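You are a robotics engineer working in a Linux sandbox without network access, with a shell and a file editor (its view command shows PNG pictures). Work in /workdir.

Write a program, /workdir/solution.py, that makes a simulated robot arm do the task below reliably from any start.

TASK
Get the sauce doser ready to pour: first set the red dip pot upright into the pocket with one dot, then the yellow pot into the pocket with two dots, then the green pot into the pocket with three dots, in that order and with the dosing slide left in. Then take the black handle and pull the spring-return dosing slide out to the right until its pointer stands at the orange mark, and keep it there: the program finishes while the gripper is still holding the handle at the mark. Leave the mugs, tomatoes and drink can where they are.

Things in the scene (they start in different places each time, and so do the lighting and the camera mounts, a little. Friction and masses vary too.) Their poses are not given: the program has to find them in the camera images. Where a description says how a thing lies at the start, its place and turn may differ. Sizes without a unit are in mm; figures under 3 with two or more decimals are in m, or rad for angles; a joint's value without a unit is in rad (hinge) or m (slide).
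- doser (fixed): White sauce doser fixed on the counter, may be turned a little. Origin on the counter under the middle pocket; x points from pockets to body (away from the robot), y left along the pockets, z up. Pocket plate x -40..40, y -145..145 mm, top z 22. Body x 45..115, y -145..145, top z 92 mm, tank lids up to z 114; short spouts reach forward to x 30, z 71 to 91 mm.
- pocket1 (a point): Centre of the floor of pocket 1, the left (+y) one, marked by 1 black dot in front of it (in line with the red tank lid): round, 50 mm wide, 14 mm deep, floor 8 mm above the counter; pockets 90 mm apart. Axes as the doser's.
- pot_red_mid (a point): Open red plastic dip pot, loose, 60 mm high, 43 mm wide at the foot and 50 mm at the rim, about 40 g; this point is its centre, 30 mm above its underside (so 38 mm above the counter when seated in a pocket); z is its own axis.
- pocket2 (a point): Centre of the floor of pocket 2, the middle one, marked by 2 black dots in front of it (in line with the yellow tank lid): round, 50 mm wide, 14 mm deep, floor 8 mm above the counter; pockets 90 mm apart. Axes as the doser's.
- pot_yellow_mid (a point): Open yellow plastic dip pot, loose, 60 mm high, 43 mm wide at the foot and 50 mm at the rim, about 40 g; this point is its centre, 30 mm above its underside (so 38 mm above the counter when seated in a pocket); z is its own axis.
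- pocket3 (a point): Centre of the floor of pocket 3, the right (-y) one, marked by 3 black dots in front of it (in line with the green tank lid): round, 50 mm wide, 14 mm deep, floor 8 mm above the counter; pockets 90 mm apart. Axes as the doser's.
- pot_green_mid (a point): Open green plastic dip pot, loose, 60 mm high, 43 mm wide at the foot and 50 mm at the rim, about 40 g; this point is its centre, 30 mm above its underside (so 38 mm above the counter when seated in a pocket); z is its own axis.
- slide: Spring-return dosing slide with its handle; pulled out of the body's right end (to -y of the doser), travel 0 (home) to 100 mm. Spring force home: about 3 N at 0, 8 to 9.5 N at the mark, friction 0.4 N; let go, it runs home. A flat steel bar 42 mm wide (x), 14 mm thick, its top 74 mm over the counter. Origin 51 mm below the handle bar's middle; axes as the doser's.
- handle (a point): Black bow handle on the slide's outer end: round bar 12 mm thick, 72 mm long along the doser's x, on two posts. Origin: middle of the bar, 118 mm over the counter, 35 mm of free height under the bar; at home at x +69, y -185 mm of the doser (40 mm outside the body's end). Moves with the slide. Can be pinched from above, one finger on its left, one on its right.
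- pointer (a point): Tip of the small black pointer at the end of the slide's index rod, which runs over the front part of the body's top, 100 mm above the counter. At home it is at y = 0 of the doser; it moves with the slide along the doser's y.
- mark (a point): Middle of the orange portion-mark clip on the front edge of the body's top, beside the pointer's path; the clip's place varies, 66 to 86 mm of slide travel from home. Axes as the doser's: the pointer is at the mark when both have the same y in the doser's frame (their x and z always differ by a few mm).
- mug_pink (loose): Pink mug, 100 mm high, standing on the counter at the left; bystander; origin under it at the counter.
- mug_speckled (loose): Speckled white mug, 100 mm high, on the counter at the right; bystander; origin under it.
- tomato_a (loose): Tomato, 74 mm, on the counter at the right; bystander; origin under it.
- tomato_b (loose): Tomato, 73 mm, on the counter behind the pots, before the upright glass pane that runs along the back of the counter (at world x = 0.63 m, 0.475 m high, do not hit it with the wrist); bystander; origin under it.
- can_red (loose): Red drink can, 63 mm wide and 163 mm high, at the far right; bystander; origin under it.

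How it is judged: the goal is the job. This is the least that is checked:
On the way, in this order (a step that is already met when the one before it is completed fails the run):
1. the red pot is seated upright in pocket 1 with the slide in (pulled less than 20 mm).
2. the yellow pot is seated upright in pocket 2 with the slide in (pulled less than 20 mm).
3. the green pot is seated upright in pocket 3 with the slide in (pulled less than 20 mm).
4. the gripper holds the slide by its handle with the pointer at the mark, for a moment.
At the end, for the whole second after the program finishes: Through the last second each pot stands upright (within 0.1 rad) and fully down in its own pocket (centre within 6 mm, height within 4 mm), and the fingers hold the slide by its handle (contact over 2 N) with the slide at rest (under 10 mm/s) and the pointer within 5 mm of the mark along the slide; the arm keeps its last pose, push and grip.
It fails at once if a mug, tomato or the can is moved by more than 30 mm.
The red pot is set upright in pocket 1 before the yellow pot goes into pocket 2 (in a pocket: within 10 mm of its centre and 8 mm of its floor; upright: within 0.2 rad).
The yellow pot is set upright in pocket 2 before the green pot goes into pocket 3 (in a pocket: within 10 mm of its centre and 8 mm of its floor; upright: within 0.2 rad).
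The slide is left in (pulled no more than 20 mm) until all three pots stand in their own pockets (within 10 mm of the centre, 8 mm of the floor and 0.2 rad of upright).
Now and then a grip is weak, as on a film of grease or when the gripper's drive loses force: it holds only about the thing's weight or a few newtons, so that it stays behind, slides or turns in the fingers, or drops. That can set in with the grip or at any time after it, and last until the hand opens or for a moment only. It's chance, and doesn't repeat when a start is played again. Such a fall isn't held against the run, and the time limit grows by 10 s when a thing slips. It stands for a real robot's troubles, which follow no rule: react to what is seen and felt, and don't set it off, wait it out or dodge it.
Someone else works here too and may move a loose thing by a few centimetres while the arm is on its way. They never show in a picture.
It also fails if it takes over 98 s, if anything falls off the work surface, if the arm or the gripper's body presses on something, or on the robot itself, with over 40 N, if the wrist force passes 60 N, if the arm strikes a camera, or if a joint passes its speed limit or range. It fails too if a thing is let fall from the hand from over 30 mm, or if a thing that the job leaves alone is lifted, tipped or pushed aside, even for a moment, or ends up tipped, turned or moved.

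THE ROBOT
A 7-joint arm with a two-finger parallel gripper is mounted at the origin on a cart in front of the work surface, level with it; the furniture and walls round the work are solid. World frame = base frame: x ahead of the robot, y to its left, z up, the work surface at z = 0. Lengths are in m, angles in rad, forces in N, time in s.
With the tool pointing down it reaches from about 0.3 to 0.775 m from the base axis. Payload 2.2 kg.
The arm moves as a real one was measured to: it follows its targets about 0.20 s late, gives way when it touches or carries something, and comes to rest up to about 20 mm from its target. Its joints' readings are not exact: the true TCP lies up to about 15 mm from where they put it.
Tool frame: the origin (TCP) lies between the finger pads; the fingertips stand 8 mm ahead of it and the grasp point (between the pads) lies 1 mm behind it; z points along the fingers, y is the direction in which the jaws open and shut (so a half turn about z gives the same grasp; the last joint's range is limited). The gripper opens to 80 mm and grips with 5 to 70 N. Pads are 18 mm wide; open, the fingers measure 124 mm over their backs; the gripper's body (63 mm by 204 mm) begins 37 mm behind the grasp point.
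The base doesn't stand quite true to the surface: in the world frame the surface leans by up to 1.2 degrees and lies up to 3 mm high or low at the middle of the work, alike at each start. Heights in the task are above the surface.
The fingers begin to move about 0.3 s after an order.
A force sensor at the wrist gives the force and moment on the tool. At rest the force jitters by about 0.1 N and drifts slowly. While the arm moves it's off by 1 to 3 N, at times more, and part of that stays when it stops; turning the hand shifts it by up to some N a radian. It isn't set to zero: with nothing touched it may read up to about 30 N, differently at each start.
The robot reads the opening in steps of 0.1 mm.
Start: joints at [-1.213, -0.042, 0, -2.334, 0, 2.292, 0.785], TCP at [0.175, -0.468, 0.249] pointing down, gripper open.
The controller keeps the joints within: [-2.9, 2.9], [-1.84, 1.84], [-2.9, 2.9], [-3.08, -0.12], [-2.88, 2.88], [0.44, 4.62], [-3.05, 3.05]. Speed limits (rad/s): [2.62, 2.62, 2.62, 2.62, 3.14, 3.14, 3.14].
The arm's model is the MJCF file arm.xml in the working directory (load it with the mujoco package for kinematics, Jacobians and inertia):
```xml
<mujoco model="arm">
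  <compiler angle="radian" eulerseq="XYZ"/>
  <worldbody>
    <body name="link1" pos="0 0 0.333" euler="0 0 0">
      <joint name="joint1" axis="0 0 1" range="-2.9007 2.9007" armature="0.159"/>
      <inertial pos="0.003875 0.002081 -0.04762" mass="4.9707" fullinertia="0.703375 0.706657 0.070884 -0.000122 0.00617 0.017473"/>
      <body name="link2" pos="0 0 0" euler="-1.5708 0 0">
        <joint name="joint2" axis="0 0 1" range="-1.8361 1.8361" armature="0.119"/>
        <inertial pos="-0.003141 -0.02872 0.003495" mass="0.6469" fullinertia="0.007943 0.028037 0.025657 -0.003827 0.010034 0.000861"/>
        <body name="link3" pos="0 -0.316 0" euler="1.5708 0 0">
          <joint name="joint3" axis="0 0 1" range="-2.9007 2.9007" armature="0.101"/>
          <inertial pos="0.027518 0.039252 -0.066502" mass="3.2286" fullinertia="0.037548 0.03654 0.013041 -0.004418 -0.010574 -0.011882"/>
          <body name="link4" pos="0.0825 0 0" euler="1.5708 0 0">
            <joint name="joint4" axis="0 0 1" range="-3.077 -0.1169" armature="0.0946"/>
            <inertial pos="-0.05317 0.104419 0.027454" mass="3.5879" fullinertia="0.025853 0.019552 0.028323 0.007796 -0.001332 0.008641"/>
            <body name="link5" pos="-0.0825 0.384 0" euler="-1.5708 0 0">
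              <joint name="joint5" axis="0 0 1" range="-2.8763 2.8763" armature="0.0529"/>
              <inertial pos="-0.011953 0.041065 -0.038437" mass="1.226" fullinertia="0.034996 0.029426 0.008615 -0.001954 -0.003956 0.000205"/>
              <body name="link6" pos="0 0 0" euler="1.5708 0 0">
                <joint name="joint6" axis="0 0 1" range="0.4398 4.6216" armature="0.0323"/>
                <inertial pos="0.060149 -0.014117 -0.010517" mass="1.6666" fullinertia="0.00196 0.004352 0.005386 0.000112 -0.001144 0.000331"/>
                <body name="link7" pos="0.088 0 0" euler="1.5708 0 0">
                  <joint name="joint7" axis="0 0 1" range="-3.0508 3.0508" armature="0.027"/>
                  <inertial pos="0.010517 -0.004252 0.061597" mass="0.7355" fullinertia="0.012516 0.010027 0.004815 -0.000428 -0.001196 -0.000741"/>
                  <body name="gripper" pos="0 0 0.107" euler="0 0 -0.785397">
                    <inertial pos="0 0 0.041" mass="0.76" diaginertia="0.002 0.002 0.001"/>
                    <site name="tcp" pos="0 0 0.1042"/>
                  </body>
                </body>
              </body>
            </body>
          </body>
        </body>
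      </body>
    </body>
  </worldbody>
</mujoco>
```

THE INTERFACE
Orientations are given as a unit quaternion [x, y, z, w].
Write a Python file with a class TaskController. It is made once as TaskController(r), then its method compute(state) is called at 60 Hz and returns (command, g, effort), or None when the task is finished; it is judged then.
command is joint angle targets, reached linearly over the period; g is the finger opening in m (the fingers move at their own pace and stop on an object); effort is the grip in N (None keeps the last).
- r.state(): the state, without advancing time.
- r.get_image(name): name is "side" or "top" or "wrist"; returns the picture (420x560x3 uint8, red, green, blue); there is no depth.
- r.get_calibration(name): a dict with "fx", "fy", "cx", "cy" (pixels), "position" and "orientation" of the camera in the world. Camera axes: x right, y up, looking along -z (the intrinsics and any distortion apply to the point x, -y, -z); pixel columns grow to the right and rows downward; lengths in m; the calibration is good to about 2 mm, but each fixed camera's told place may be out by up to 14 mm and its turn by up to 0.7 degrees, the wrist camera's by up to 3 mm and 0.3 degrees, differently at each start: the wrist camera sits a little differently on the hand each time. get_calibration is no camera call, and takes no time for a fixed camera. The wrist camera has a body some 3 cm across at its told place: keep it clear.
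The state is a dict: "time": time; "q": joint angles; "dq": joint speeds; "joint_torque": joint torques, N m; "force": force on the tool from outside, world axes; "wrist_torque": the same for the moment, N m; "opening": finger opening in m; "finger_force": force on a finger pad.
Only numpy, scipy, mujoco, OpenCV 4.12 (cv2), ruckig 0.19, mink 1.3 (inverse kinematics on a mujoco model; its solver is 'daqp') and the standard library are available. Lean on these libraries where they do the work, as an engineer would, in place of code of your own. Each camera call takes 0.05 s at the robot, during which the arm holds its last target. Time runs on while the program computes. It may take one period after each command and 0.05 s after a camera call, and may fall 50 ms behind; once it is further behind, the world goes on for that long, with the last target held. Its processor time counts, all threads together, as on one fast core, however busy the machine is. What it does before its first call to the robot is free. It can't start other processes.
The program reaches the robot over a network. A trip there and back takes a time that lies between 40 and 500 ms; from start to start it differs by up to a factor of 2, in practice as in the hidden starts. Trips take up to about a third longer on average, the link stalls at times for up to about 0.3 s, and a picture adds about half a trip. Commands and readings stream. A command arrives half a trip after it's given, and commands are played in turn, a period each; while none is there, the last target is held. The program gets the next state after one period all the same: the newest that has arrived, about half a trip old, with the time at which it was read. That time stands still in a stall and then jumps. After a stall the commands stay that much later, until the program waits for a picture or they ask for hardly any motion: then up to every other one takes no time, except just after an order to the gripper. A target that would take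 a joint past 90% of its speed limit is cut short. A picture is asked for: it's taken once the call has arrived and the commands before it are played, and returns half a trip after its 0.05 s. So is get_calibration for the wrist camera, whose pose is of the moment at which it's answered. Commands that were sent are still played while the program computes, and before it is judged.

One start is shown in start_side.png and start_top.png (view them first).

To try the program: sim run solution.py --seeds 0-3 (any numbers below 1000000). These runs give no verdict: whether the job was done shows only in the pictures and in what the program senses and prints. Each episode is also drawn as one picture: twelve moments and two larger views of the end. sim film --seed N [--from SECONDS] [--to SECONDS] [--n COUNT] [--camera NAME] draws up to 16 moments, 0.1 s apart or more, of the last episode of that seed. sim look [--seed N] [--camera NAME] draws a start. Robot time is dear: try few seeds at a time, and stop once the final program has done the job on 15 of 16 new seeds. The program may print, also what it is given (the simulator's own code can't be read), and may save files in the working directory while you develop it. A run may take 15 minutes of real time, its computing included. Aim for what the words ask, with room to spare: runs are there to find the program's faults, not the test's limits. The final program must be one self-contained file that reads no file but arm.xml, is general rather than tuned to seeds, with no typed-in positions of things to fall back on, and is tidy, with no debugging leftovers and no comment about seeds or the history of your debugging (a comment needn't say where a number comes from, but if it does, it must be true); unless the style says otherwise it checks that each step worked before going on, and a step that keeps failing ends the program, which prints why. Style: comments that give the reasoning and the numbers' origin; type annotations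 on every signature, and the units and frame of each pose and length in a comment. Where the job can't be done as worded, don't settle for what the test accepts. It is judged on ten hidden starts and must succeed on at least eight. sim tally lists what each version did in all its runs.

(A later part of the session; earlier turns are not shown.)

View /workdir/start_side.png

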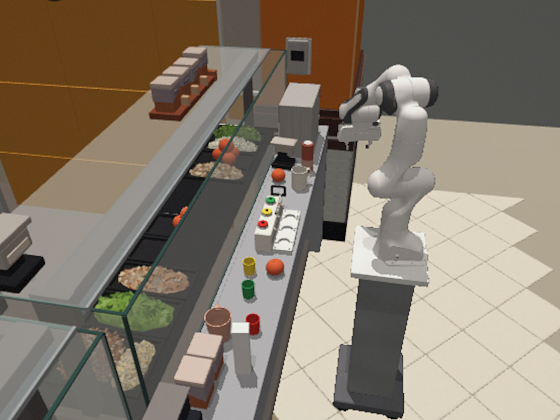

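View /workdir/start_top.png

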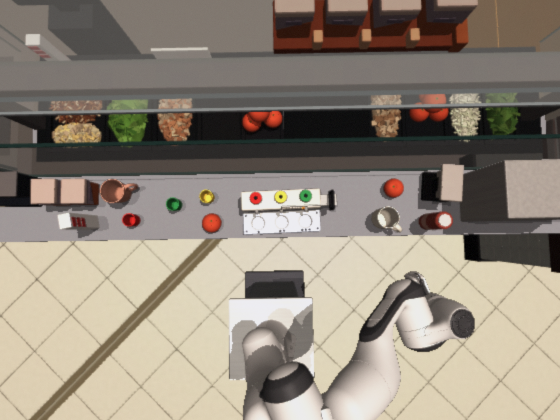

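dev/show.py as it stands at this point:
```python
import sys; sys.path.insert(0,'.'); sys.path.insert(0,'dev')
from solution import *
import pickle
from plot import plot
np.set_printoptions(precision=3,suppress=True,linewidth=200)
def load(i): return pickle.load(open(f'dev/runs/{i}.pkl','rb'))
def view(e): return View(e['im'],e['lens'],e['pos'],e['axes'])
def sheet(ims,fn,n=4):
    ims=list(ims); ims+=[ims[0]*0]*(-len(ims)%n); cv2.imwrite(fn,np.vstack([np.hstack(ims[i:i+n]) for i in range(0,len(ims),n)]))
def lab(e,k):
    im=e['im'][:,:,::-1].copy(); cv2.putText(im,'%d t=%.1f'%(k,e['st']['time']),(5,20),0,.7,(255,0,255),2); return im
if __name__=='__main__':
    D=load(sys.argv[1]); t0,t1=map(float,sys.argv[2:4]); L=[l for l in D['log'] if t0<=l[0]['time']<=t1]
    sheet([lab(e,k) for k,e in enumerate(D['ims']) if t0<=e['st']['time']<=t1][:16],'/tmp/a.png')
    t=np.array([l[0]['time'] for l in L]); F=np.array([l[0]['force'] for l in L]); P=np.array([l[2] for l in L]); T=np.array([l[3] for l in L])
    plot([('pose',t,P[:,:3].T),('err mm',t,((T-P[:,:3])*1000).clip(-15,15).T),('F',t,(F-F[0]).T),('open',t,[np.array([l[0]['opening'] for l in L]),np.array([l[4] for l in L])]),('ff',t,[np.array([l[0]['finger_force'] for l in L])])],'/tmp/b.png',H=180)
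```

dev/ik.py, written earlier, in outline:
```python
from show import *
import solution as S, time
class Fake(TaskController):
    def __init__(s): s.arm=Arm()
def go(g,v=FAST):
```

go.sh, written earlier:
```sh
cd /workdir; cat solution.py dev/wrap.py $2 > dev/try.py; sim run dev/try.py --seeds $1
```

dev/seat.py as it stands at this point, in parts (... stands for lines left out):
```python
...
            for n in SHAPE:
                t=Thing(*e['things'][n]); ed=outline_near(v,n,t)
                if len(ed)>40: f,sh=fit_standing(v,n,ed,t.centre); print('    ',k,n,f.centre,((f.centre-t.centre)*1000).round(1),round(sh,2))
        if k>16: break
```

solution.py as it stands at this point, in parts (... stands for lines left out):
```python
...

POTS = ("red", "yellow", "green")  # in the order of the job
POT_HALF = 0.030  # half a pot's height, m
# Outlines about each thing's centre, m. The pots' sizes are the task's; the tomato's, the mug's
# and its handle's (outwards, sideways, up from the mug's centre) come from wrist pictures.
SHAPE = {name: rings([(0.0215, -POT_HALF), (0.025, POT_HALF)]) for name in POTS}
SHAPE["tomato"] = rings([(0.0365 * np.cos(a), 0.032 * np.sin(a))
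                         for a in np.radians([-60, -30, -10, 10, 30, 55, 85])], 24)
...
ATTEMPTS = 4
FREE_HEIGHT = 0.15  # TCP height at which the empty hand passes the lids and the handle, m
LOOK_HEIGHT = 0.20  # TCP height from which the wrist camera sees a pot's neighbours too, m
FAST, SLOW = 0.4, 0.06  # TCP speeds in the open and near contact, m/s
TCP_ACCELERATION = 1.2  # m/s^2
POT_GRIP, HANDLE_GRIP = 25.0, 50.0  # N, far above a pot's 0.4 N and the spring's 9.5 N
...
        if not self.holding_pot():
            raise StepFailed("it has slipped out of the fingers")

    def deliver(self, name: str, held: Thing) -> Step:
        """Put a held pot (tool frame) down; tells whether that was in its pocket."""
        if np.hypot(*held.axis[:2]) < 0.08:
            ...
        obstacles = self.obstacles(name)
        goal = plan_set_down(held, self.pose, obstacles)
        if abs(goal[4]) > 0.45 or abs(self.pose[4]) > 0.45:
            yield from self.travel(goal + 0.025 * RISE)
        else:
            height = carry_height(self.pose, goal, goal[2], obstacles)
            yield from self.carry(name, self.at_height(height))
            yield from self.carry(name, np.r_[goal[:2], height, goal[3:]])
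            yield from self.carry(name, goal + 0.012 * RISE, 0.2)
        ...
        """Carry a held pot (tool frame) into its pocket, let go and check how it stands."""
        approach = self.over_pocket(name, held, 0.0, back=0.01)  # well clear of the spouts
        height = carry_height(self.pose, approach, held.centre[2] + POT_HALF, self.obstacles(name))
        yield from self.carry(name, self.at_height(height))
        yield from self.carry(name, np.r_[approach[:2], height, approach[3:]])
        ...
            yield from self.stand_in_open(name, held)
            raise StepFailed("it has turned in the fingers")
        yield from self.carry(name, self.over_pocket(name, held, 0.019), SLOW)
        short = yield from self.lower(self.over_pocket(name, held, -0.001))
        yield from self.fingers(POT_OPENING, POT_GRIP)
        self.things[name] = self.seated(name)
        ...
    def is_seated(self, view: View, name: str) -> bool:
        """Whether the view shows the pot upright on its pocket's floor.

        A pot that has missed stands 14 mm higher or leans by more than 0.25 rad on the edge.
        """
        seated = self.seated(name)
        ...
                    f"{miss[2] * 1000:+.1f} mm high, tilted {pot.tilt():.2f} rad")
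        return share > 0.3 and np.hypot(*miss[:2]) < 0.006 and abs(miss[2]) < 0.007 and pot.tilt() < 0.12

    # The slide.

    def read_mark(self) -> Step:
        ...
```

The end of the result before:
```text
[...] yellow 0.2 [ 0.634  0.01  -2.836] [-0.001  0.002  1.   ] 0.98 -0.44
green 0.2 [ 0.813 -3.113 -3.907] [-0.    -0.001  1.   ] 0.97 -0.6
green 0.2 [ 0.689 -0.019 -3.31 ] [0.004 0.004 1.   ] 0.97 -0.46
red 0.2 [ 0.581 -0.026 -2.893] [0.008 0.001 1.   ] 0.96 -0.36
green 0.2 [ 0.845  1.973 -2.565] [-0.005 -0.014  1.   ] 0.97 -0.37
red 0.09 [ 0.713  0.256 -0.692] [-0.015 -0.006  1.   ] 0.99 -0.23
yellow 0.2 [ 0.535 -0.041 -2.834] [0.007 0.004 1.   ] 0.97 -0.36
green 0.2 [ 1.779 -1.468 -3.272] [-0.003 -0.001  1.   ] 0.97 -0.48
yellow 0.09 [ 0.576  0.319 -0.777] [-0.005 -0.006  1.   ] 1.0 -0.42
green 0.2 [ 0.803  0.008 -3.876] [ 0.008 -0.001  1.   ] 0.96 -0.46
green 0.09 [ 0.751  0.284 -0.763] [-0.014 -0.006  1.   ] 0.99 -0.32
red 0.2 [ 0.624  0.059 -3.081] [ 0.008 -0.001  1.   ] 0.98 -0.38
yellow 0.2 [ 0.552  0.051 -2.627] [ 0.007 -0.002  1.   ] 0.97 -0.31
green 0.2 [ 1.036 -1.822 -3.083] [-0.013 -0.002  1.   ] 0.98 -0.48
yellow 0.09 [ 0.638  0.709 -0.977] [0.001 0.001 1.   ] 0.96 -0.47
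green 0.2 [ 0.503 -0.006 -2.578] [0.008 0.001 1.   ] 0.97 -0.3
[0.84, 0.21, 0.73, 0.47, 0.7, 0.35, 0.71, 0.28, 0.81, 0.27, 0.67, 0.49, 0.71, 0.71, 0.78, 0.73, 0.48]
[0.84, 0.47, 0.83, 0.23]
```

```bash
cd /workdir; python - <<'E'
s=open('solution.py').read()
s=s.replace("rings([(0.0215, -POT_HALF), (0.025, POT_HALF)])","rings([(0.0214, -POT_HALF), (0.0247, POT_HALF)])")
s=s.replace('''# Outlines about each thing's centre, m. The pots' sizes are the task's; the tomato's, the mug's
# and its handle's (outwards, sideways, up from the mug's centre) come from wrist pictures.''','''# Shapes about each thing's centre, m, fitted to wrist pictures (a pot is faceted, so on average
# a little thinner than its 50 mm). The mug's handle is outwards, sideways, up from its centre.''')
open('solution.py','w').write(s)
E
python dev/seat.py 7225 2189 6627| grep pot; bash dev/go.sh 2-5
```

```text
 19.4 s  red pot: 1.7 mm off centre, -1.9 mm high, tilted 0.08 rad
 33.6 s  red pot: 0.3 mm off centre, -0.9 mm high, tilted 0.01 rad
 33.6 s  yellow pot: 1.0 mm off centre, -1.8 mm high, tilted 0.05 rad
 46.7 s  yellow pot: 0.6 mm off centre, -0.4 mm high, tilted 0.01 rad
 46.7 s  green pot: 1.8 mm off centre, -2.1 mm high, tilted 0.07 rad
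 47.9 s  red pot: 0.9 mm off centre, -2.1 mm high, tilted 0.02 rad
 47.9 s  yellow pot: 0.9 mm off centre, -2.4 mm high, tilted 0.05 rad
 47.9 s  green pot: 0.2 mm off centre, -3.0 mm high, tilted 0.03 rad
 18.3 s  red pot: 1.2 mm off centre, -1.1 mm high, tilted 0.05 rad
 32.6 s  red pot: 0.4 mm off centre, -0.6 mm high, tilted 0.00 rad
 32.6 s  yellow pot: 0.2 mm off centre, -1.3 mm high, tilted 0.00 rad
 47.0 s  yellow pot: 0.4 mm off centre, -0.2 mm high, tilted 0.08 rad
 47.0 s  green pot: 3.4 mm off centre, -2.2 mm high, tilted 0.06 rad
 48.1 s  red pot: 0.7 mm off centre, -0.9 mm high, tilted 0.01 rad
 48.1 s  yellow pot: 0.7 mm off centre, -1.1 mm high, tilted 0.02 rad
 48.1 s  green pot: 3.6 mm off centre, -4.1 mm high, tilted 0.05 rad
 24.2 s  red pot: 0.7 mm off centre, -1.4 mm high, tilted 0.07 rad
 38.7 s  red pot: 1.0 mm off centre, -0.7 mm high, tilted 0.01 rad
 38.7 s  yellow pot: 0.6 mm off centre, -1.1 mm high, tilted 0.06 rad
seed 2: ran (64.17 s, 0.89 s of it while the program computed)
  peaks (forces smoothed over 0.04 s; joint_speed as a share of its limit): {'wrist_N': 11.58, 'joint_speed': 0.62}; upsets: ['pot_red was moved 19 mm at 5.8 s']
  printed:
    id 537 delay 0.3417
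     10.4 s  red pot gripped with 16 mm of room
       held [-0.5 -0.  17.2] [ 0.014 -0.002 -1.   ] world [-0.011 -0.002  1.   ] ang [ 3.06 -0.    0.  ] 0.048133
     16.1 s  red pot: 3.6 mm off centre, -2.9 mm high, tilted 0.09 rad
     22.0 s  yellow pot gripped with 36 mm of room
     22.7 s  seating the yellow pot: it has slipped out of the fingers
     27.9 s  yellow pot gripped with 37 mm of room
       held [-0.1 -0.1 17.3] [ 0.018  0.003 -1.   ] world [-0.014  0.003  1.   ] ang [ 3.06 -0.    0.  ] 0.047751999999999996
     34.7 s  yellow pot: 3.0 mm off centre, -2.7 mm high, tilted 0.08 rad
     40.4 s  green pot gripped with 18 mm of room
       held [ 6.8  0.2 20.5] [-0.321 -0.006 -0.947] world [-0.017  0.01   1.   ] ang [2.44 0.35 0.  ] 0.048006
     43.1 s  green pot stood in the open
     49.3 s  green pot gripped with 17 mm of room
       held [-0.3  0.1 16.7] [ 0.012 -0.001 -1.   ] world [-0.009 -0.002  1.   ] ang [ 3.06 -0.    0.  ] 0.047751999999999996
     55.6 s  green pot: 3.3 mm off centre, -3.4 mm high, tilted 0.08 rad
     56.9 s  red pot: 2.7 mm off centre, -2.3 mm high, tilted 0.02 rad
     56.9 s  yellow pot: 0.9 mm off centre, -1.1 mm high, tilted 0.02 rad
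     56.9 s  green pot: 2.6 mm off centre, -2.9 mm high, tilted 0.10 rad
     56.9 s  mark at 71.3 mm of travel
     62.0 s  slide +1.1 mm short of the mark, pulling 7.2 N
     62.8 s  slide +0.1 mm short of the mark, pulling 7.1 N
seed 3: ran (52.73 s, 0.53 s of it while the program computed)
  peaks (forces smoothed over 0.04 s; joint_speed as a share of its limit): {'wrist_N': 9.46, 'joint_speed': 0.6}; upsets: ['pot_red was moved 25 mm at 4.7 s']
  printed:
    id 6627 delay 0.2
      9.2 s  red pot gripped with 19 mm of room
       held [-0.6 -0.  17.2] [ 0.016 -0.001 -1.   ] world [-0.013 -0.002  1.   ] ang [ 3.16 -0.   -0.  ] 0.049276
     14.2 s  red pot: 2.3 mm off centre, -1.4 mm high, tilted 0.05 rad
     20.2 s  yellow pot gripped with 17 mm of room
     21.0 s  seating the yellow pot: it has slipped out of the fingers
     26.1 s  yellow pot gripped with 15 mm of room
       held [ 0.5 -0.1 16.6] [ 0.015  0.005 -1.   ] world [-0.011  0.002  1.   ] ang [ 3.16 -0.   -0.  ] 0.047751999999999996
     32.8 s  yellow pot: 2.1 mm off centre, -1.3 mm high, tilted 0.05 rad
     38.2 s  green pot gripped with 35 mm of room
       held [ 0.2 -0.2 16.8] [ 0.022 -0.004 -1.   ] world [-0.018 -0.006  1.   ] ang [ 3.16 -0.    0.  ] 0.048895
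     44.7 s  green pot: 2.2 mm off centre, -1.7 mm high, tilted 0.04 rad
     45.8 s  red pot: 2.4 mm off centre, -2.5 mm high, tilted 0.00 rad
     45.8 s  yellow pot: 1.5 mm off centre, -1.0 mm high, tilted 0.03 rad
     45.8 s  green pot: 0.8 mm off centre, -1.3 mm high, tilted 0.05 rad
     45.8 s  mark at 77.6 mm of travel
     50.7 s  slide +1.9 mm short of the mark, pulling 7.7 N
     51.3 s  slide +0.4 mm short of the mark, pulling 8.2 N
seed 4: ran (46.93 s, 0.74 s of it while the program computed)
  peaks (forces smoothed over 0.04 s; joint_speed as a share of its limit): {'wrist_N': 9.5, 'joint_speed': 0.59}
  printed:
    id 16357 delay 0.20829999999999999
     10.1 s  red pot gripped with 15 mm of room
       held [ 0.1 -0.1 17.4] [ 0.014  0.002 -1.   ] world [-0.012  0.004  1.   ] ang [ 3.06 -0.    0.  ] 0.048514
     15.4 s  red pot: 2.3 mm off centre, -1.4 mm high, tilted 0.05 rad
     20.4 s  yellow pot gripped with 17 mm of room
       held [-0.2 -0.1 16.8] [ 0.017 -0.    -1.   ] world [-0.014  0.001  1.   ] ang [ 3.06 -0.   -0.  ] 0.048895
     26.4 s  yellow pot: 2.6 mm off centre, -1.7 mm high, tilted 0.06 rad
     31.8 s  green pot gripped with 23 mm of room
       held [-0.5  0.1 17.5] [ 0.011  0.001 -1.   ] world [-0.008  0.001  1.   ] ang [ 3.06 -0.    0.  ] 0.047751999999999996
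     38.4 s  green pot: 2.8 mm off centre, -2.9 mm high, tilted 0.06 rad
     39.5 s  red pot: 2.1 mm off centre, -2.1 mm high, tilted 0.03 rad
     39.5 s  yellow pot: 2.1 mm off centre, -2.3 mm high, tilted 0.02 rad
     39.5 s  green pot: 2.5 mm off centre, -3.5 mm high, tilted 0.05 rad
     39.5 s  mark at 78.5 mm of travel
     44.9 s  slide +2.1 mm short of the mark, pulling 8.0 N
     45.5 s  slide +0.5 mm short of the mark, pulling 8.1 N
seed 5: ran (45.13 s, 0.43 s of it while the program computed)
  peaks (forces smoothed over 0.04 s; joint_speed as a share of its limit): {'wrist_N': 12.21, 'joint_speed': 0.6}
  printed:
    id 3362 delay 0.19169999999999998
      9.0 s  red pot gripped with 18 mm of room
       held [ 0.2 -0.  16.7] [ 0.019  0.001 -1.   ] world [-0.014  0.002  1.   ] ang [ 3.1 -0.  -0. ] 0.047751999999999996
     14.6 s  red pot: 1.9 mm off centre, -1.7 mm high, tilted 0.05 rad
     19.5 s  yellow pot gripped with 18 mm of room
       held [-0.1 -0.  17.5] [ 0.02  -0.002 -1.   ] world [-0.016 -0.002  1.   ] ang [ 3.1 -0.   0. ] 0.047879
     25.3 s  yellow pot: 2.3 mm off centre, -1.5 mm high, tilted 0.05 rad
     30.7 s  green pot gripped with 39 mm of room
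       held [-0.1  0.  17.2] [ 0.022 -0.005 -1.   ] world [-0.022 -0.003  1.   ] ang [ 3.1 -0.   0. ] 0.048768
     37.2 s  green pot: 2.7 mm off centre, -2.4 mm high, tilted 0.06 rad
     38.4 s  red pot: 1.8 mm off centre, -1.8 mm high, tilted 0.01 rad
     38.4 s  yellow pot: 1.5 mm off centre, -1.3 mm high, tilted 0.03 rad
     38.4 s  green pot: 1.6 mm off centre, -2.3 mm high, tilted 0.04 rad
     38.4 s  mark at 78.5 mm of travel
     43.1 s  slide +2.1 mm short of the mark, pulling 7.8 N
     43.7 s  slide +0.5 mm short of the mark, pulling 8.1 N
seed 2 drawn, picture: /workdir/pics/film_16_2.png
seed 3 drawn, picture: /workdir/pics/film_16_3.png
seed 4 drawn, picture: /workdir/pics/film_16_4.png
seed 5 drawn, picture: /workdir/pics/film_16_5.png
4 run
```

```bash
cd /workdir; python dev/show.py 537 20 24; cp /tmp/b.png /tmp/c.png;  python dev/show.py 6627 19 22;  cp /tmp/b.png /tmp/d.png; python dev/show.py 537 36 65; python -c "
import cv2,numpy as np
cv2.imwrite('/tmp/c.png',np.hstack([cv2.resize(cv2.imread(f'/tmp/{k}.png'),(1000,700),interpolation=cv2.INTER_AREA) for k in 'cd']))"
```

View /tmp/a.png

View /tmp/b.png

View /tmp/c.png

```text
Traceback (most recent call last):
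  File "/workdir/dev/show.py", line 14, in <module>
    sheet([lab(e,k) for k,e in enumerate(D['ims']) if t0<=e['st']['time']<=t1][:16],'/tmp/a.png')
    ~~~~~^^^^^^^^^^^^^^^^^^^^^^^^^^^^^^^^^^^^^^^^^^^^^^^^^^^^^^^^^^^^^^^^^^^^^^^^^^^^^^^^^^^^^^^^
  File "/workdir/dev/show.py", line 9, in sheet
    ims=list(ims); ims+=[ims[0]*0]*(-len(ims)%n); cv2.imwrite(fn,np.vstack([np.hstack(ims[i:i+n]) for i in range(0,len(ims),n)]))
                         ~~~^^^
IndexError: list index out of range
```

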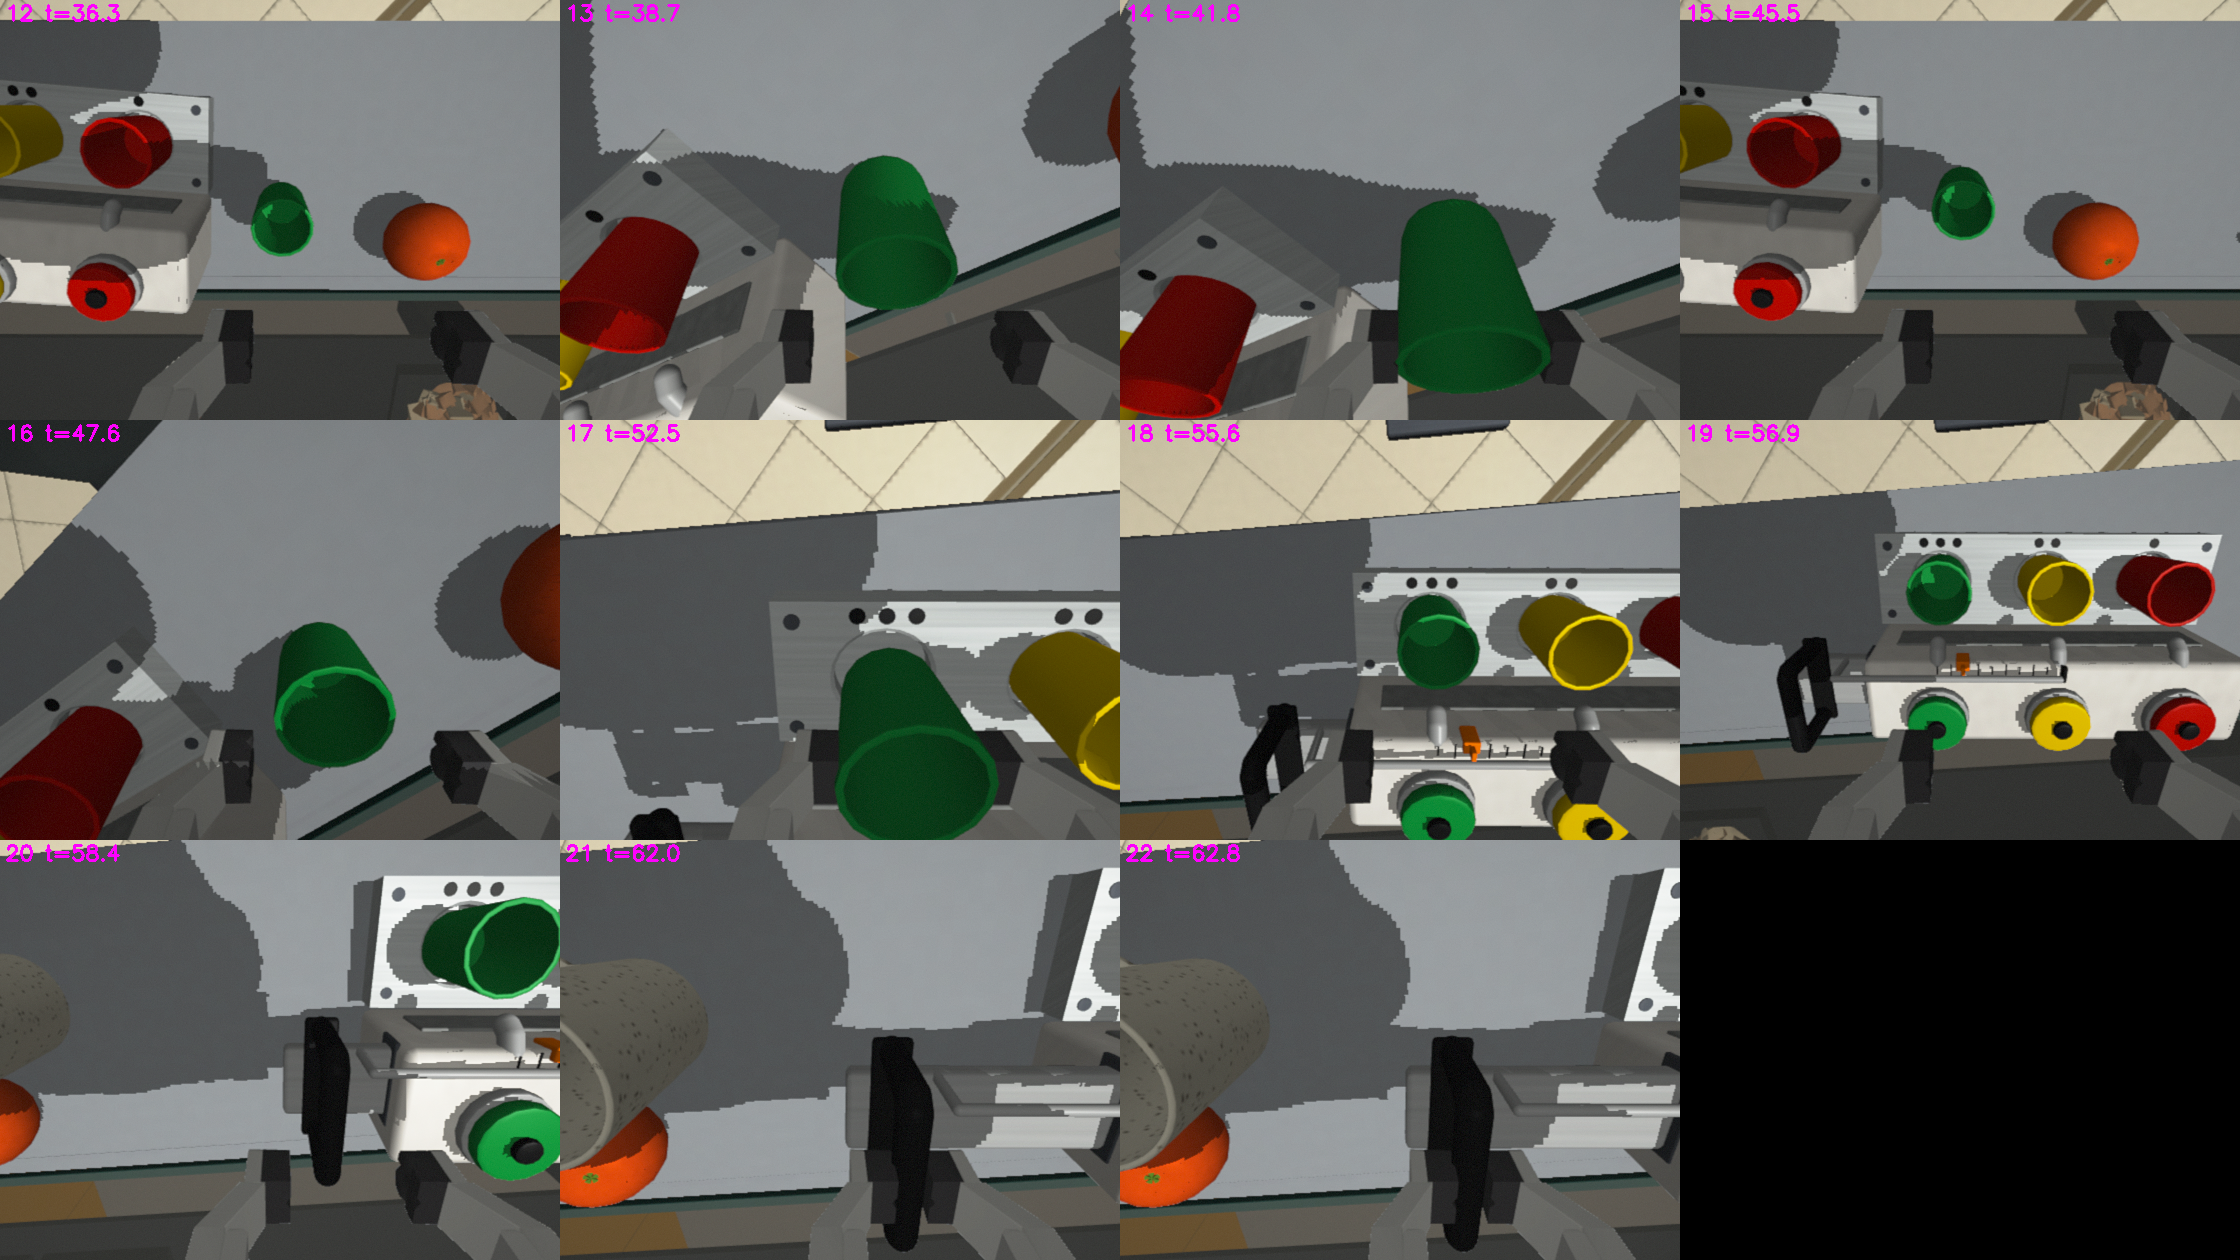

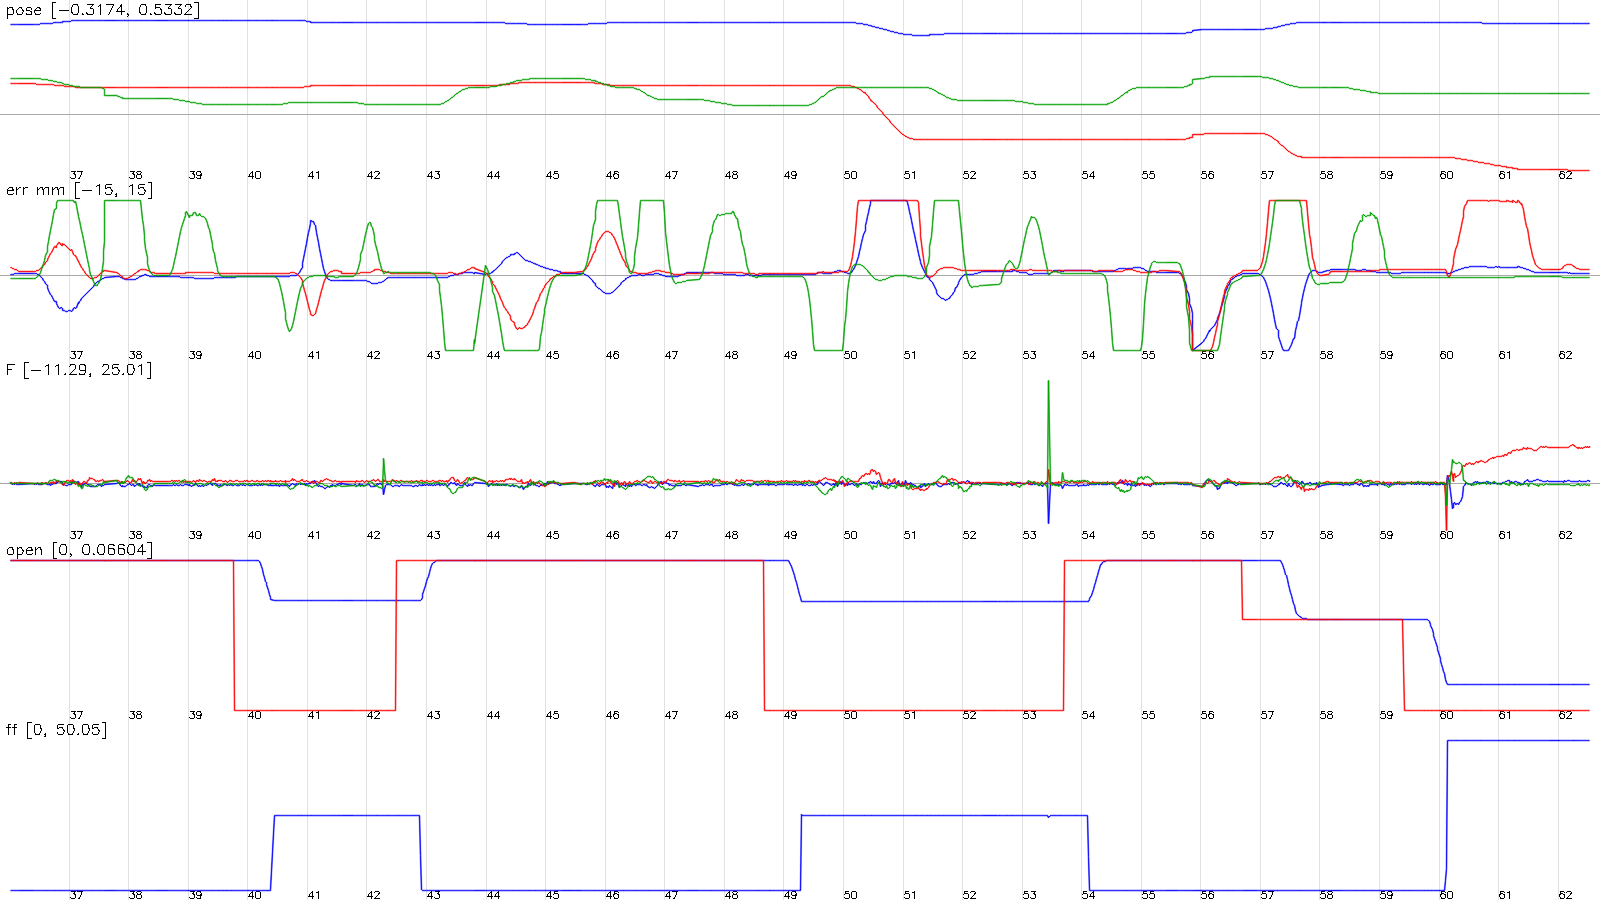

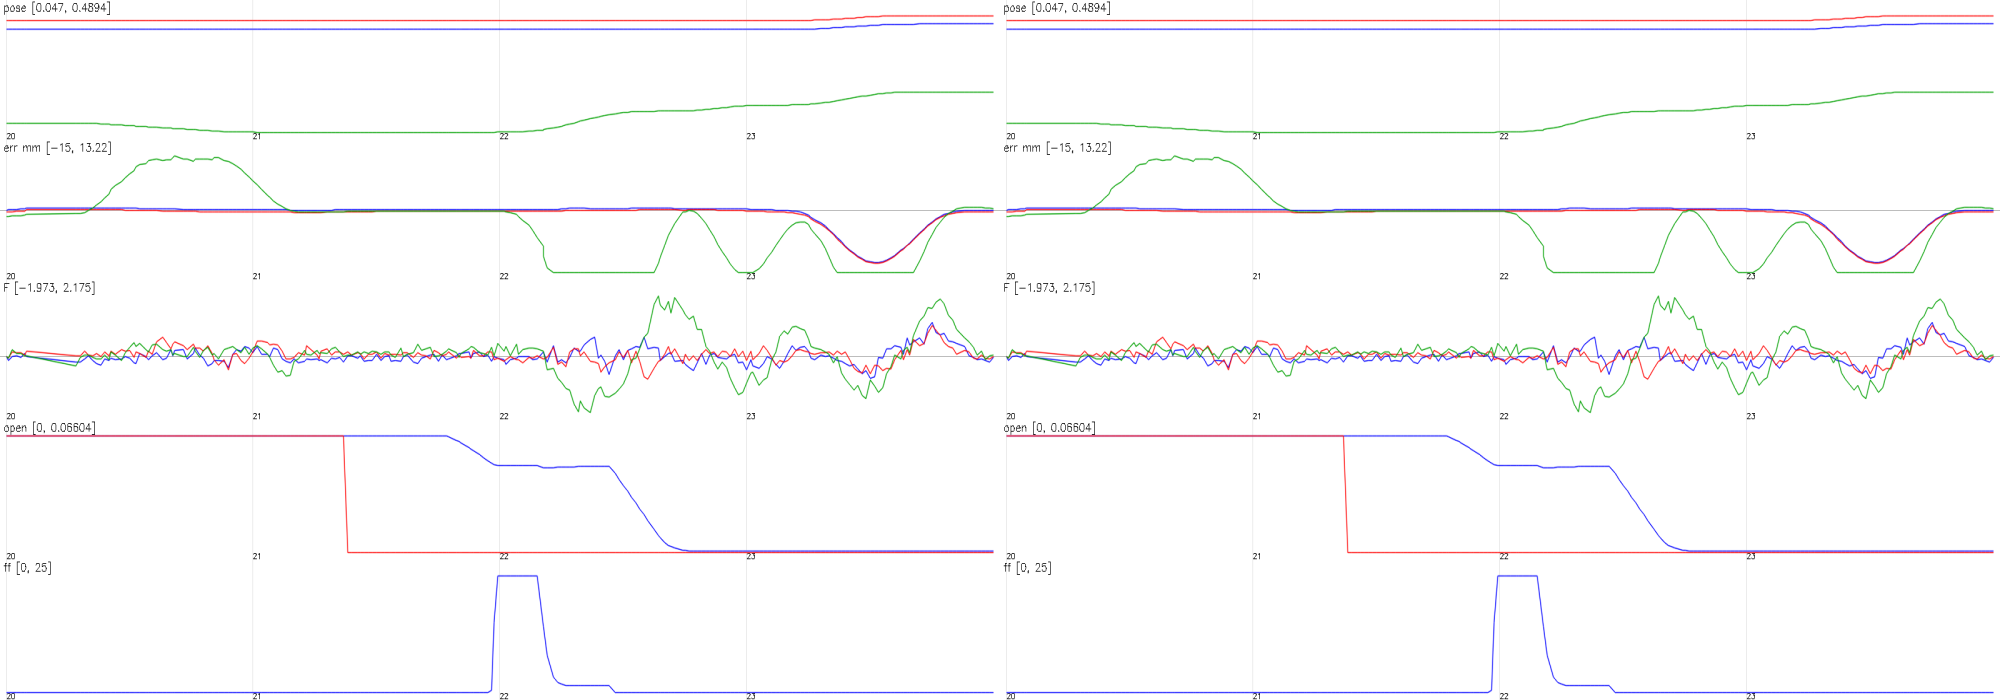

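```bash
cd /workdir; python - <<'E'
s=open('solution.py').read()
a=s.index('        A pot that has missed stands'); b=s.index("    # The slide.")
s=s[:a]+'''        A pot that has missed stands 14 mm higher or leans on the pocket's edge. Either way its
        rim does not fit that of a seated pot within the pocket's 3.5 mm of play.
        """
        seated = self.seated(name)
        edge = outline_near(view, name, seated)
        mouth = from_doser(self.doser, rings([(0.025, PLATE_TOP)]) + POCKET[name] * [1, 1, 0])
        edge = edge[view.outside(mouth, edge) > 0]  # the plate hides the foot
        if len(edge) < MIN_EDGE:
            return False
        pot, share = fit_outline(view, name, edge, lambda x: Thing(seated.centre + np.r_[x, 0], UP),
                                 np.full(2, 0.01))
        miss = np.linalg.norm(pot.centre - seated.centre)
        if share < 0.4 or miss > 0.005:
            return False
        self.report(f"{name} pot is seated, {miss * 1000:.1f} mm off centre")
        return True

'''+s[b:]
s=s.replace('''    def deliver(self''','''    def lift(self, name: str, height: float) -> Step:
        """Raise a gripped pot to a TCP height (m); put it straight back if the grip weakens."""
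        start = self.pose
        yield from self.move(self.at_height(height), FAST, lambda: not self.gripping_firmly())
        if not self.gripping_firmly():
            yield from self.settle()
            if self.holding_pot():
                yield from self.lower(start)
                yield from self.fingers(POT_OPENING, POT_GRIP)
            raise StepFailed("the grip gave way")

    def deliver(self''')
s=s.replace("    def lift(self, name: str, height: float)","    def lift(self, height: float)")
s=s.replace("yield from self.carry(name, self.at_height(height))","yield from self.lift(height)")
s=s.replace("            yield from self.travel(goal + 0.025 * RISE)\n","            yield from self.lift(LOOK_HEIGHT)\n            yield from self.travel(goal + 0.025 * RISE)\n")
s=s.replace("self.over_pocket(name, held, -0.001)","self.over_pocket(name, held, 0.0)")
s=s.replace("FAST, SLOW = 0.4, 0.06","FAST, SLOW = 0.4, 0.05")
open('solution.py','w').write(s)
E
sed -i 's/abs(e\[.pose.\]\[2\]-.21)<.002:/abs(e["pose"][2]-.21)<.002:/; s/if k>16: break//' dev/seat.py; python dev/seat.py 537 6627 16357 3362 | grep -v '^   *[0-9]* [a-z]* \['
cat > dev/lying.py <<'E'
from ik import *
import collections
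D=load(3362); rng=np.random.default_rng(1); res=collections.Counter()
runs=[load(i)['ims'][2] for i in (3362,537,6627,16357,7225,2189)]
for k in range(120):
    e=runs[k%6]; c.doser=e['doser']; c.things={n:Thing(*v) for n,v in e['things'].items()}; c.mug_heading=e['head']; ob=c.obstacles('red')
    while True:
        p=np.array([rng.uniform(.42,.56),rng.uniform(c.doser[1]+.18,.45),.0235]); h=rng.uniform(-np.pi,np.pi)
        if np.linalg.norm(ob[:,:2]-p[:2],axis=1).min()>.042: break
    pot=Thing(p,np.array([np.cos(h),np.sin(h),.055])/np.hypot(1,.055)); reset(); go([.46,0,.22,np.pi,0,0]); go([min(p[0]+.02,.51),p[1],.2,np.pi,0,0]); stage='plan'
    def tr(g):
        n=0;mx=0; Q=[c.joints]*2; gap=1
        for _ in c.travel(g): Q.append(c.joints); gap=min(gap,gap_to_furniture(c.pose[None])[0])
        return np.array([len(Q)/60,np.abs(np.diff(Q,2,axis=0)).max()*3600,gap*1000])
    try:
        g,gap=plan_grasp(pot,ob); stage='reach'; r1=tr(g); q1=c.joints; ax=hand_axes(g[3:]); held=Thing(ax.T@(pot.centre-g[:3]),ax.T@pot.axis)
        stage='spot'; goal=plan_set_down(held,g,ob); stage='reach2'; r2=tr(goal); q2=c.joints; stage='back'; r3=tr(np.array([goal[0]+.02,goal[1],.2,np.pi,0,0])); stage='ok'
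        if k<40: print('ok',p[:2],'%.1f'%h,g[3:5],r1,r2,r3,q2.round(1))
    except StepFailed as f: print(stage,p[:2],'%.1f'%h,f)
    res[stage]+=1
print(res)
E
python dev/lying.py
```

```text
 16.1 s  red pot is seated, 0.5 mm off centre
5 [True, False, False]
 34.7 s  red pot is seated, 0.6 mm off centre
 34.7 s  yellow pot is seated, 0.9 mm off centre
11 [True, True, False]
 55.6 s  yellow pot is seated, 1.0 mm off centre
 55.6 s  green pot is seated, 0.7 mm off centre
18 [False, True, True]
 56.9 s  red pot is seated, 0.6 mm off centre
 56.9 s  yellow pot is seated, 0.9 mm off centre
 56.9 s  green pot is seated, 1.1 mm off centre
19 [True, True, True]
 58.4 s  green pot is seated, 1.0 mm off centre
20 [False, False, True]
 14.2 s  red pot is seated, 0.6 mm off centre
5 [True, False, False]
 32.8 s  red pot is seated, 0.3 mm off centre
 32.8 s  yellow pot is seated, 0.5 mm off centre
11 [True, True, False]
 44.7 s  yellow pot is seated, 0.4 mm off centre
 44.7 s  green pot is seated, 0.6 mm off centre
15 [False, True, True]
 45.8 s  red pot is seated, 0.7 mm off centre
 45.8 s  yellow pot is seated, 0.4 mm off centre
 45.8 s  green pot is seated, 0.5 mm off centre
16 [True, True, True]
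 47.2 s  green pot is seated, 1.2 mm off centre
17 [False, False, True]
 15.4 s  red pot is seated, 0.8 mm off centre
5 [True, False, False]
 26.4 s  red pot is seated, 0.7 mm off centre
 26.4 s  yellow pot is seated, 0.9 mm off centre
9 [True, True, False]
 38.4 s  yellow pot is seated, 0.9 mm off centre
 38.4 s  green pot is seated, 0.6 mm off centre
13 [False, True, True]
 39.5 s  red pot is seated, 0.9 mm off centre
 39.5 s  yellow pot is seated, 0.7 mm off centre
 39.5 s  green pot is seated, 1.1 mm off centre
14 [True, True, True]
 41.2 s  green pot is seated, 0.3 mm off centre
15 [False, False, True]
 14.6 s  red pot is seated, 0.5 mm off centre
5 [True, False, False]
 25.3 s  red pot is seated, 0.3 mm off centre
 25.3 s  yellow pot is seated, 0.6 mm off centre
9 [True, True, False]
 37.2 s  yellow pot is seated, 0.8 mm off centre
 37.2 s  green pot is seated, 0.2 mm off centre
13 [False, True, True]
 38.4 s  red pot is seated, 0.4 mm off centre
 38.4 s  yellow pot is seated, 0.6 mm off centre
 38.4 s  green pot is seated, 0.3 mm off centre
14 [True, True, True]
 39.7 s  green pot is seated, 0.7 mm off centre
15 [False, False, True]
plan [0.553 0.193] -0.5 there is no room for the hand to grip it
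plan [0.424 0.37 ] 0.2 there is no room for the hand to grip it
plan [0.483 0.103] -0.6 there is no room for the hand to grip it
plan [0.448 0.233] 1.6 there is no room for the hand to grip it
ok [0.459 0.211] 3.0 [3.021 0.616] [ 2.75   7.354 12.127] [ 6.133  6.905 12.134] [ 4.45   5.468 34.2  ] [ 0.6  0.9  0.  -2.1  0.   3.8  0.7]
plan [0.555 0.335] 0.3 there is no room for the hand to grip it
plan [0.529 0.306] 2.6 there is no room for the hand to grip it
plan [0.426 0.297] -0.3 there is no room for the hand to grip it
ok [0.429 0.306] 2.2 [2.216 0.516] [ 2.8    5.647 12.542] [ 5.45  32.374 12.548] [ 4.133 29.217 34.269] [ 0.5  0.9  0.1 -2.5  0.   4.3  0.7]
reach [0.447 0.18 ] 2.2 the arm cannot reach there
plan [0.541 0.393] -0.2 there is no room for the hand to grip it
plan [0.555 0.094] -0.1 there is no room for the hand to grip it
plan [0.545 0.234] 0.6 there is no room for the hand to grip it
plan [0.423 0.344] 2.6 there is no room for the hand to grip it
plan [0.536 0.404] 1.0 there is no room for the hand to grip it
plan [0.536 0.174] 2.0 there is no room for the hand to grip it
plan [0.518 0.046] -0.8 there is no room for the hand to grip it
plan [0.471 0.219] -0.8 there is no room for the hand to grip it
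plan [0.556 0.366] 1.8 there is no room for the hand to grip it
plan [0.491 0.38 ] -1.3 there is no room for the hand to grip it
plan [0.539 0.099] 1.5 there is no room for the hand to grip it
ok [0.446 0.271] -1.7 [ 1.457 -0.816] [ 3.567  5.921 11.669] [ 5.917 38.321 11.675] [ 2.783 21.037 32.299] [ 0.7  0.6 -0.1 -2.5 -0.1  3.9 -2.3]
plan [0.448 0.445] 1.6 there is no room for the hand to grip it
plan [0.473 0.242] -3.0 there is no room for the hand to grip it
spot [0.525 0.242] -1.8 there is no open place to stand it
plan [0.505 0.387] 0.8 there is no room for the hand to grip it
plan [0.483 0.198] -0.1 there is no room for the hand to grip it
plan [0.438 0.221] 0.4 there is no room for the hand to grip it
plan [0.474 0.353] 0.7 there is no room for the hand to grip it
plan [0.541 0.338] 0.6 there is no room for the hand to grip it
plan [0.528 0.274] 0.7 there is no room for the hand to grip it
plan [0.425 0.186] 1.1 there is no room for the hand to grip it
ok [0.5   0.113] 2.8 [2.84  0.516] [ 3.283 10.532 12.542] [ 6.267 43.838 12.548] [ 4.933 36.561 34.269] [ 0.4  0.9 -0.1 -2.4 -0.   4.3  0.9]
ok [0.442 0.306] -2.2 [4.046 0.616] [ 3.75  62.114 12.127] [ 6.783 22.858 12.133] [ 4.    13.968 34.2  ] [ 0.5  0.8  0.1 -2.5  0.   4.2  0.7]
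plan [0.554 0.356] 1.1 there is no room for the hand to grip it
reach [0.437 0.182] -2.6 the arm cannot reach there
plan [0.511 0.303] -2.9 there is no room for the hand to grip it
ok [0.48  0.348] -2.2 [4.124 0.616] [ 3.483  9.701 12.127] [ 6.433 10.405 12.134] [ 4.35   5.438 34.2  ] [ 0.5  0.8  0.1 -2.3  0.   4.   0.7]
plan [0.474 0.057] -2.6 there is no room for the hand to grip it
plan [0.45  0.278] -0.2 there is no room for the hand to grip it
plan [0.536 0.015] -2.6 there is no room for the hand to grip it
plan [0.555 0.347] -1.0 there is no room for the hand to grip it
plan [0.439 0.221] -1.0 there is no room for the hand to grip it
plan [0.526 0.175] -2.1 there is no room for the hand to grip it
plan [0.428 0.165] 0.4 there is no room for the hand to grip it
plan [0.507 0.135] -0.6 there is no room for the hand to grip it
plan [0.553 0.319] 0.5 there is no room for the hand to grip it
plan [0.429 0.142] -1.8 there is no room for the hand to grip it
plan [0.471 0.073] 0.9 there is no room for the hand to grip it
reach [0.427 0.176] -2.6 the arm cannot reach there
plan [0.524 0.045] 1.9 there is no room for the hand to grip it
plan [0.536 0.105] 0.8 there is no room for the hand to grip it
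plan [0.493 0.255] 0.3 there is no room for the hand to grip it
plan [0.45  0.378] -1.4 there is no room for the hand to grip it
plan [0.444 0.244] -0.8 there is no room for the hand to grip it
plan [0.537 0.171] 2.1 there is no room for the hand to grip it
plan [0.534 0.415] 1.0 there is no room for the hand to grip it
plan [0.509 0.219] 1.1 there is no room for the hand to grip it
plan [0.449 0.24 ] 0.3 there is no room for the hand to grip it
plan [0.448 0.296] -0.7 there is no room for the hand to grip it
plan [0.51  0.147] 1.3 there is no room for the hand to grip it
plan [0.476 0.208] 3.0 there is no room for the hand to grip it
plan [0.457 0.271] 0.2 there is no room for the hand to grip it
plan [0.486 0.357] 0.9 there is no room for the hand to grip it
reach [0.435 0.196] -2.3 the arm cannot reach there
plan [0.498 0.291] -2.3 there is no room for the hand to grip it
plan [0.548 0.403] -1.8 there is no room for the hand to grip it
plan [0.526 0.174] -0.9 there is no room for the hand to grip it
plan [0.458 0.34 ] 1.9 there is no room for the hand to grip it
plan [0.544 0.406] 2.5 there is no room for the hand to grip it
plan [0.545 0.233] -1.5 there is no room for the hand to grip it
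plan [0.423 0.115] -1.2 there is no room for the hand to grip it
plan [0.449 0.321] 1.7 there is no room for the hand to grip it
plan [0.531 0.314] -0.5 there is no room for the hand to grip it
plan [0.432 0.193] -1.5 there is no room for the hand to grip it
plan [0.472 0.231] 1.4 there is no room for the hand to grip it
plan [0.488 0.238] 2.3 there is no room for the hand to grip it
plan [0.439 0.281] 0.2 there is no room for the hand to grip it
plan [0.559 0.048] 2.1 there is no room for the hand to grip it
plan [0.551 0.413] 1.4 there is no room for the hand to grip it
plan [0.515 0.359] 0.5 there is no room for the hand to grip it
plan [0.433 0.413] 1.6 there is no room for the hand to grip it
reach [0.445 0.177] -2.7 the arm cannot reach there
plan [0.43  0.028] 2.1 there is no room for the hand to grip it
plan [0.492 0.084] 0.2 there is no room for the hand to grip it
spot [0.496 0.262] -1.8 there is no open place to stand it
plan [0.481 0.408] -0.7 there is no room for the hand to grip it
plan [0.47  0.267] -0.8 there is no room for the hand to grip it
plan [0.475 0.302] -2.0 there is no room for the hand to grip it
plan [0.553 0.125] -2.1 there is no room for the hand to grip it
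plan [0.541 0.421] 2.7 there is no room for the hand to grip it
plan [0.526 0.113] -1.9 there is no room for the hand to grip it
plan [0.46  0.335] 2.1 there is no room for the hand to grip it
plan [0.45  0.217] -2.5 there is no room for the hand to grip it
plan [0.487 0.155] 0.5 there is no room for the hand to grip it
plan [0.532 0.409] 3.0 there is no room for the hand to grip it
reach [0.471 0.207] -2.4 the arm cannot reach there
plan [0.443 0.379] 1.7 there is no room for the hand to grip it
plan [0.439 0.21 ] -0.9 there is no room for the hand to grip it
plan [0.496 0.284] 0.9 there is no room for the hand to grip it
plan [0.551 0.243] 1.4 there is no room for the hand to grip it
plan [0.48  0.215] 1.0 there is no room for the hand to grip it
plan [0.541 0.108] 2.3 there is no room for the hand to grip it
plan [0.559 0.437] -2.6 there is no room for the hand to grip it
plan [0.425 0.007] 2.3 there is no room for the hand to grip it
Counter({'plan': 91, 'ok': 21, 'reach': 6, 'spot': 2})
```

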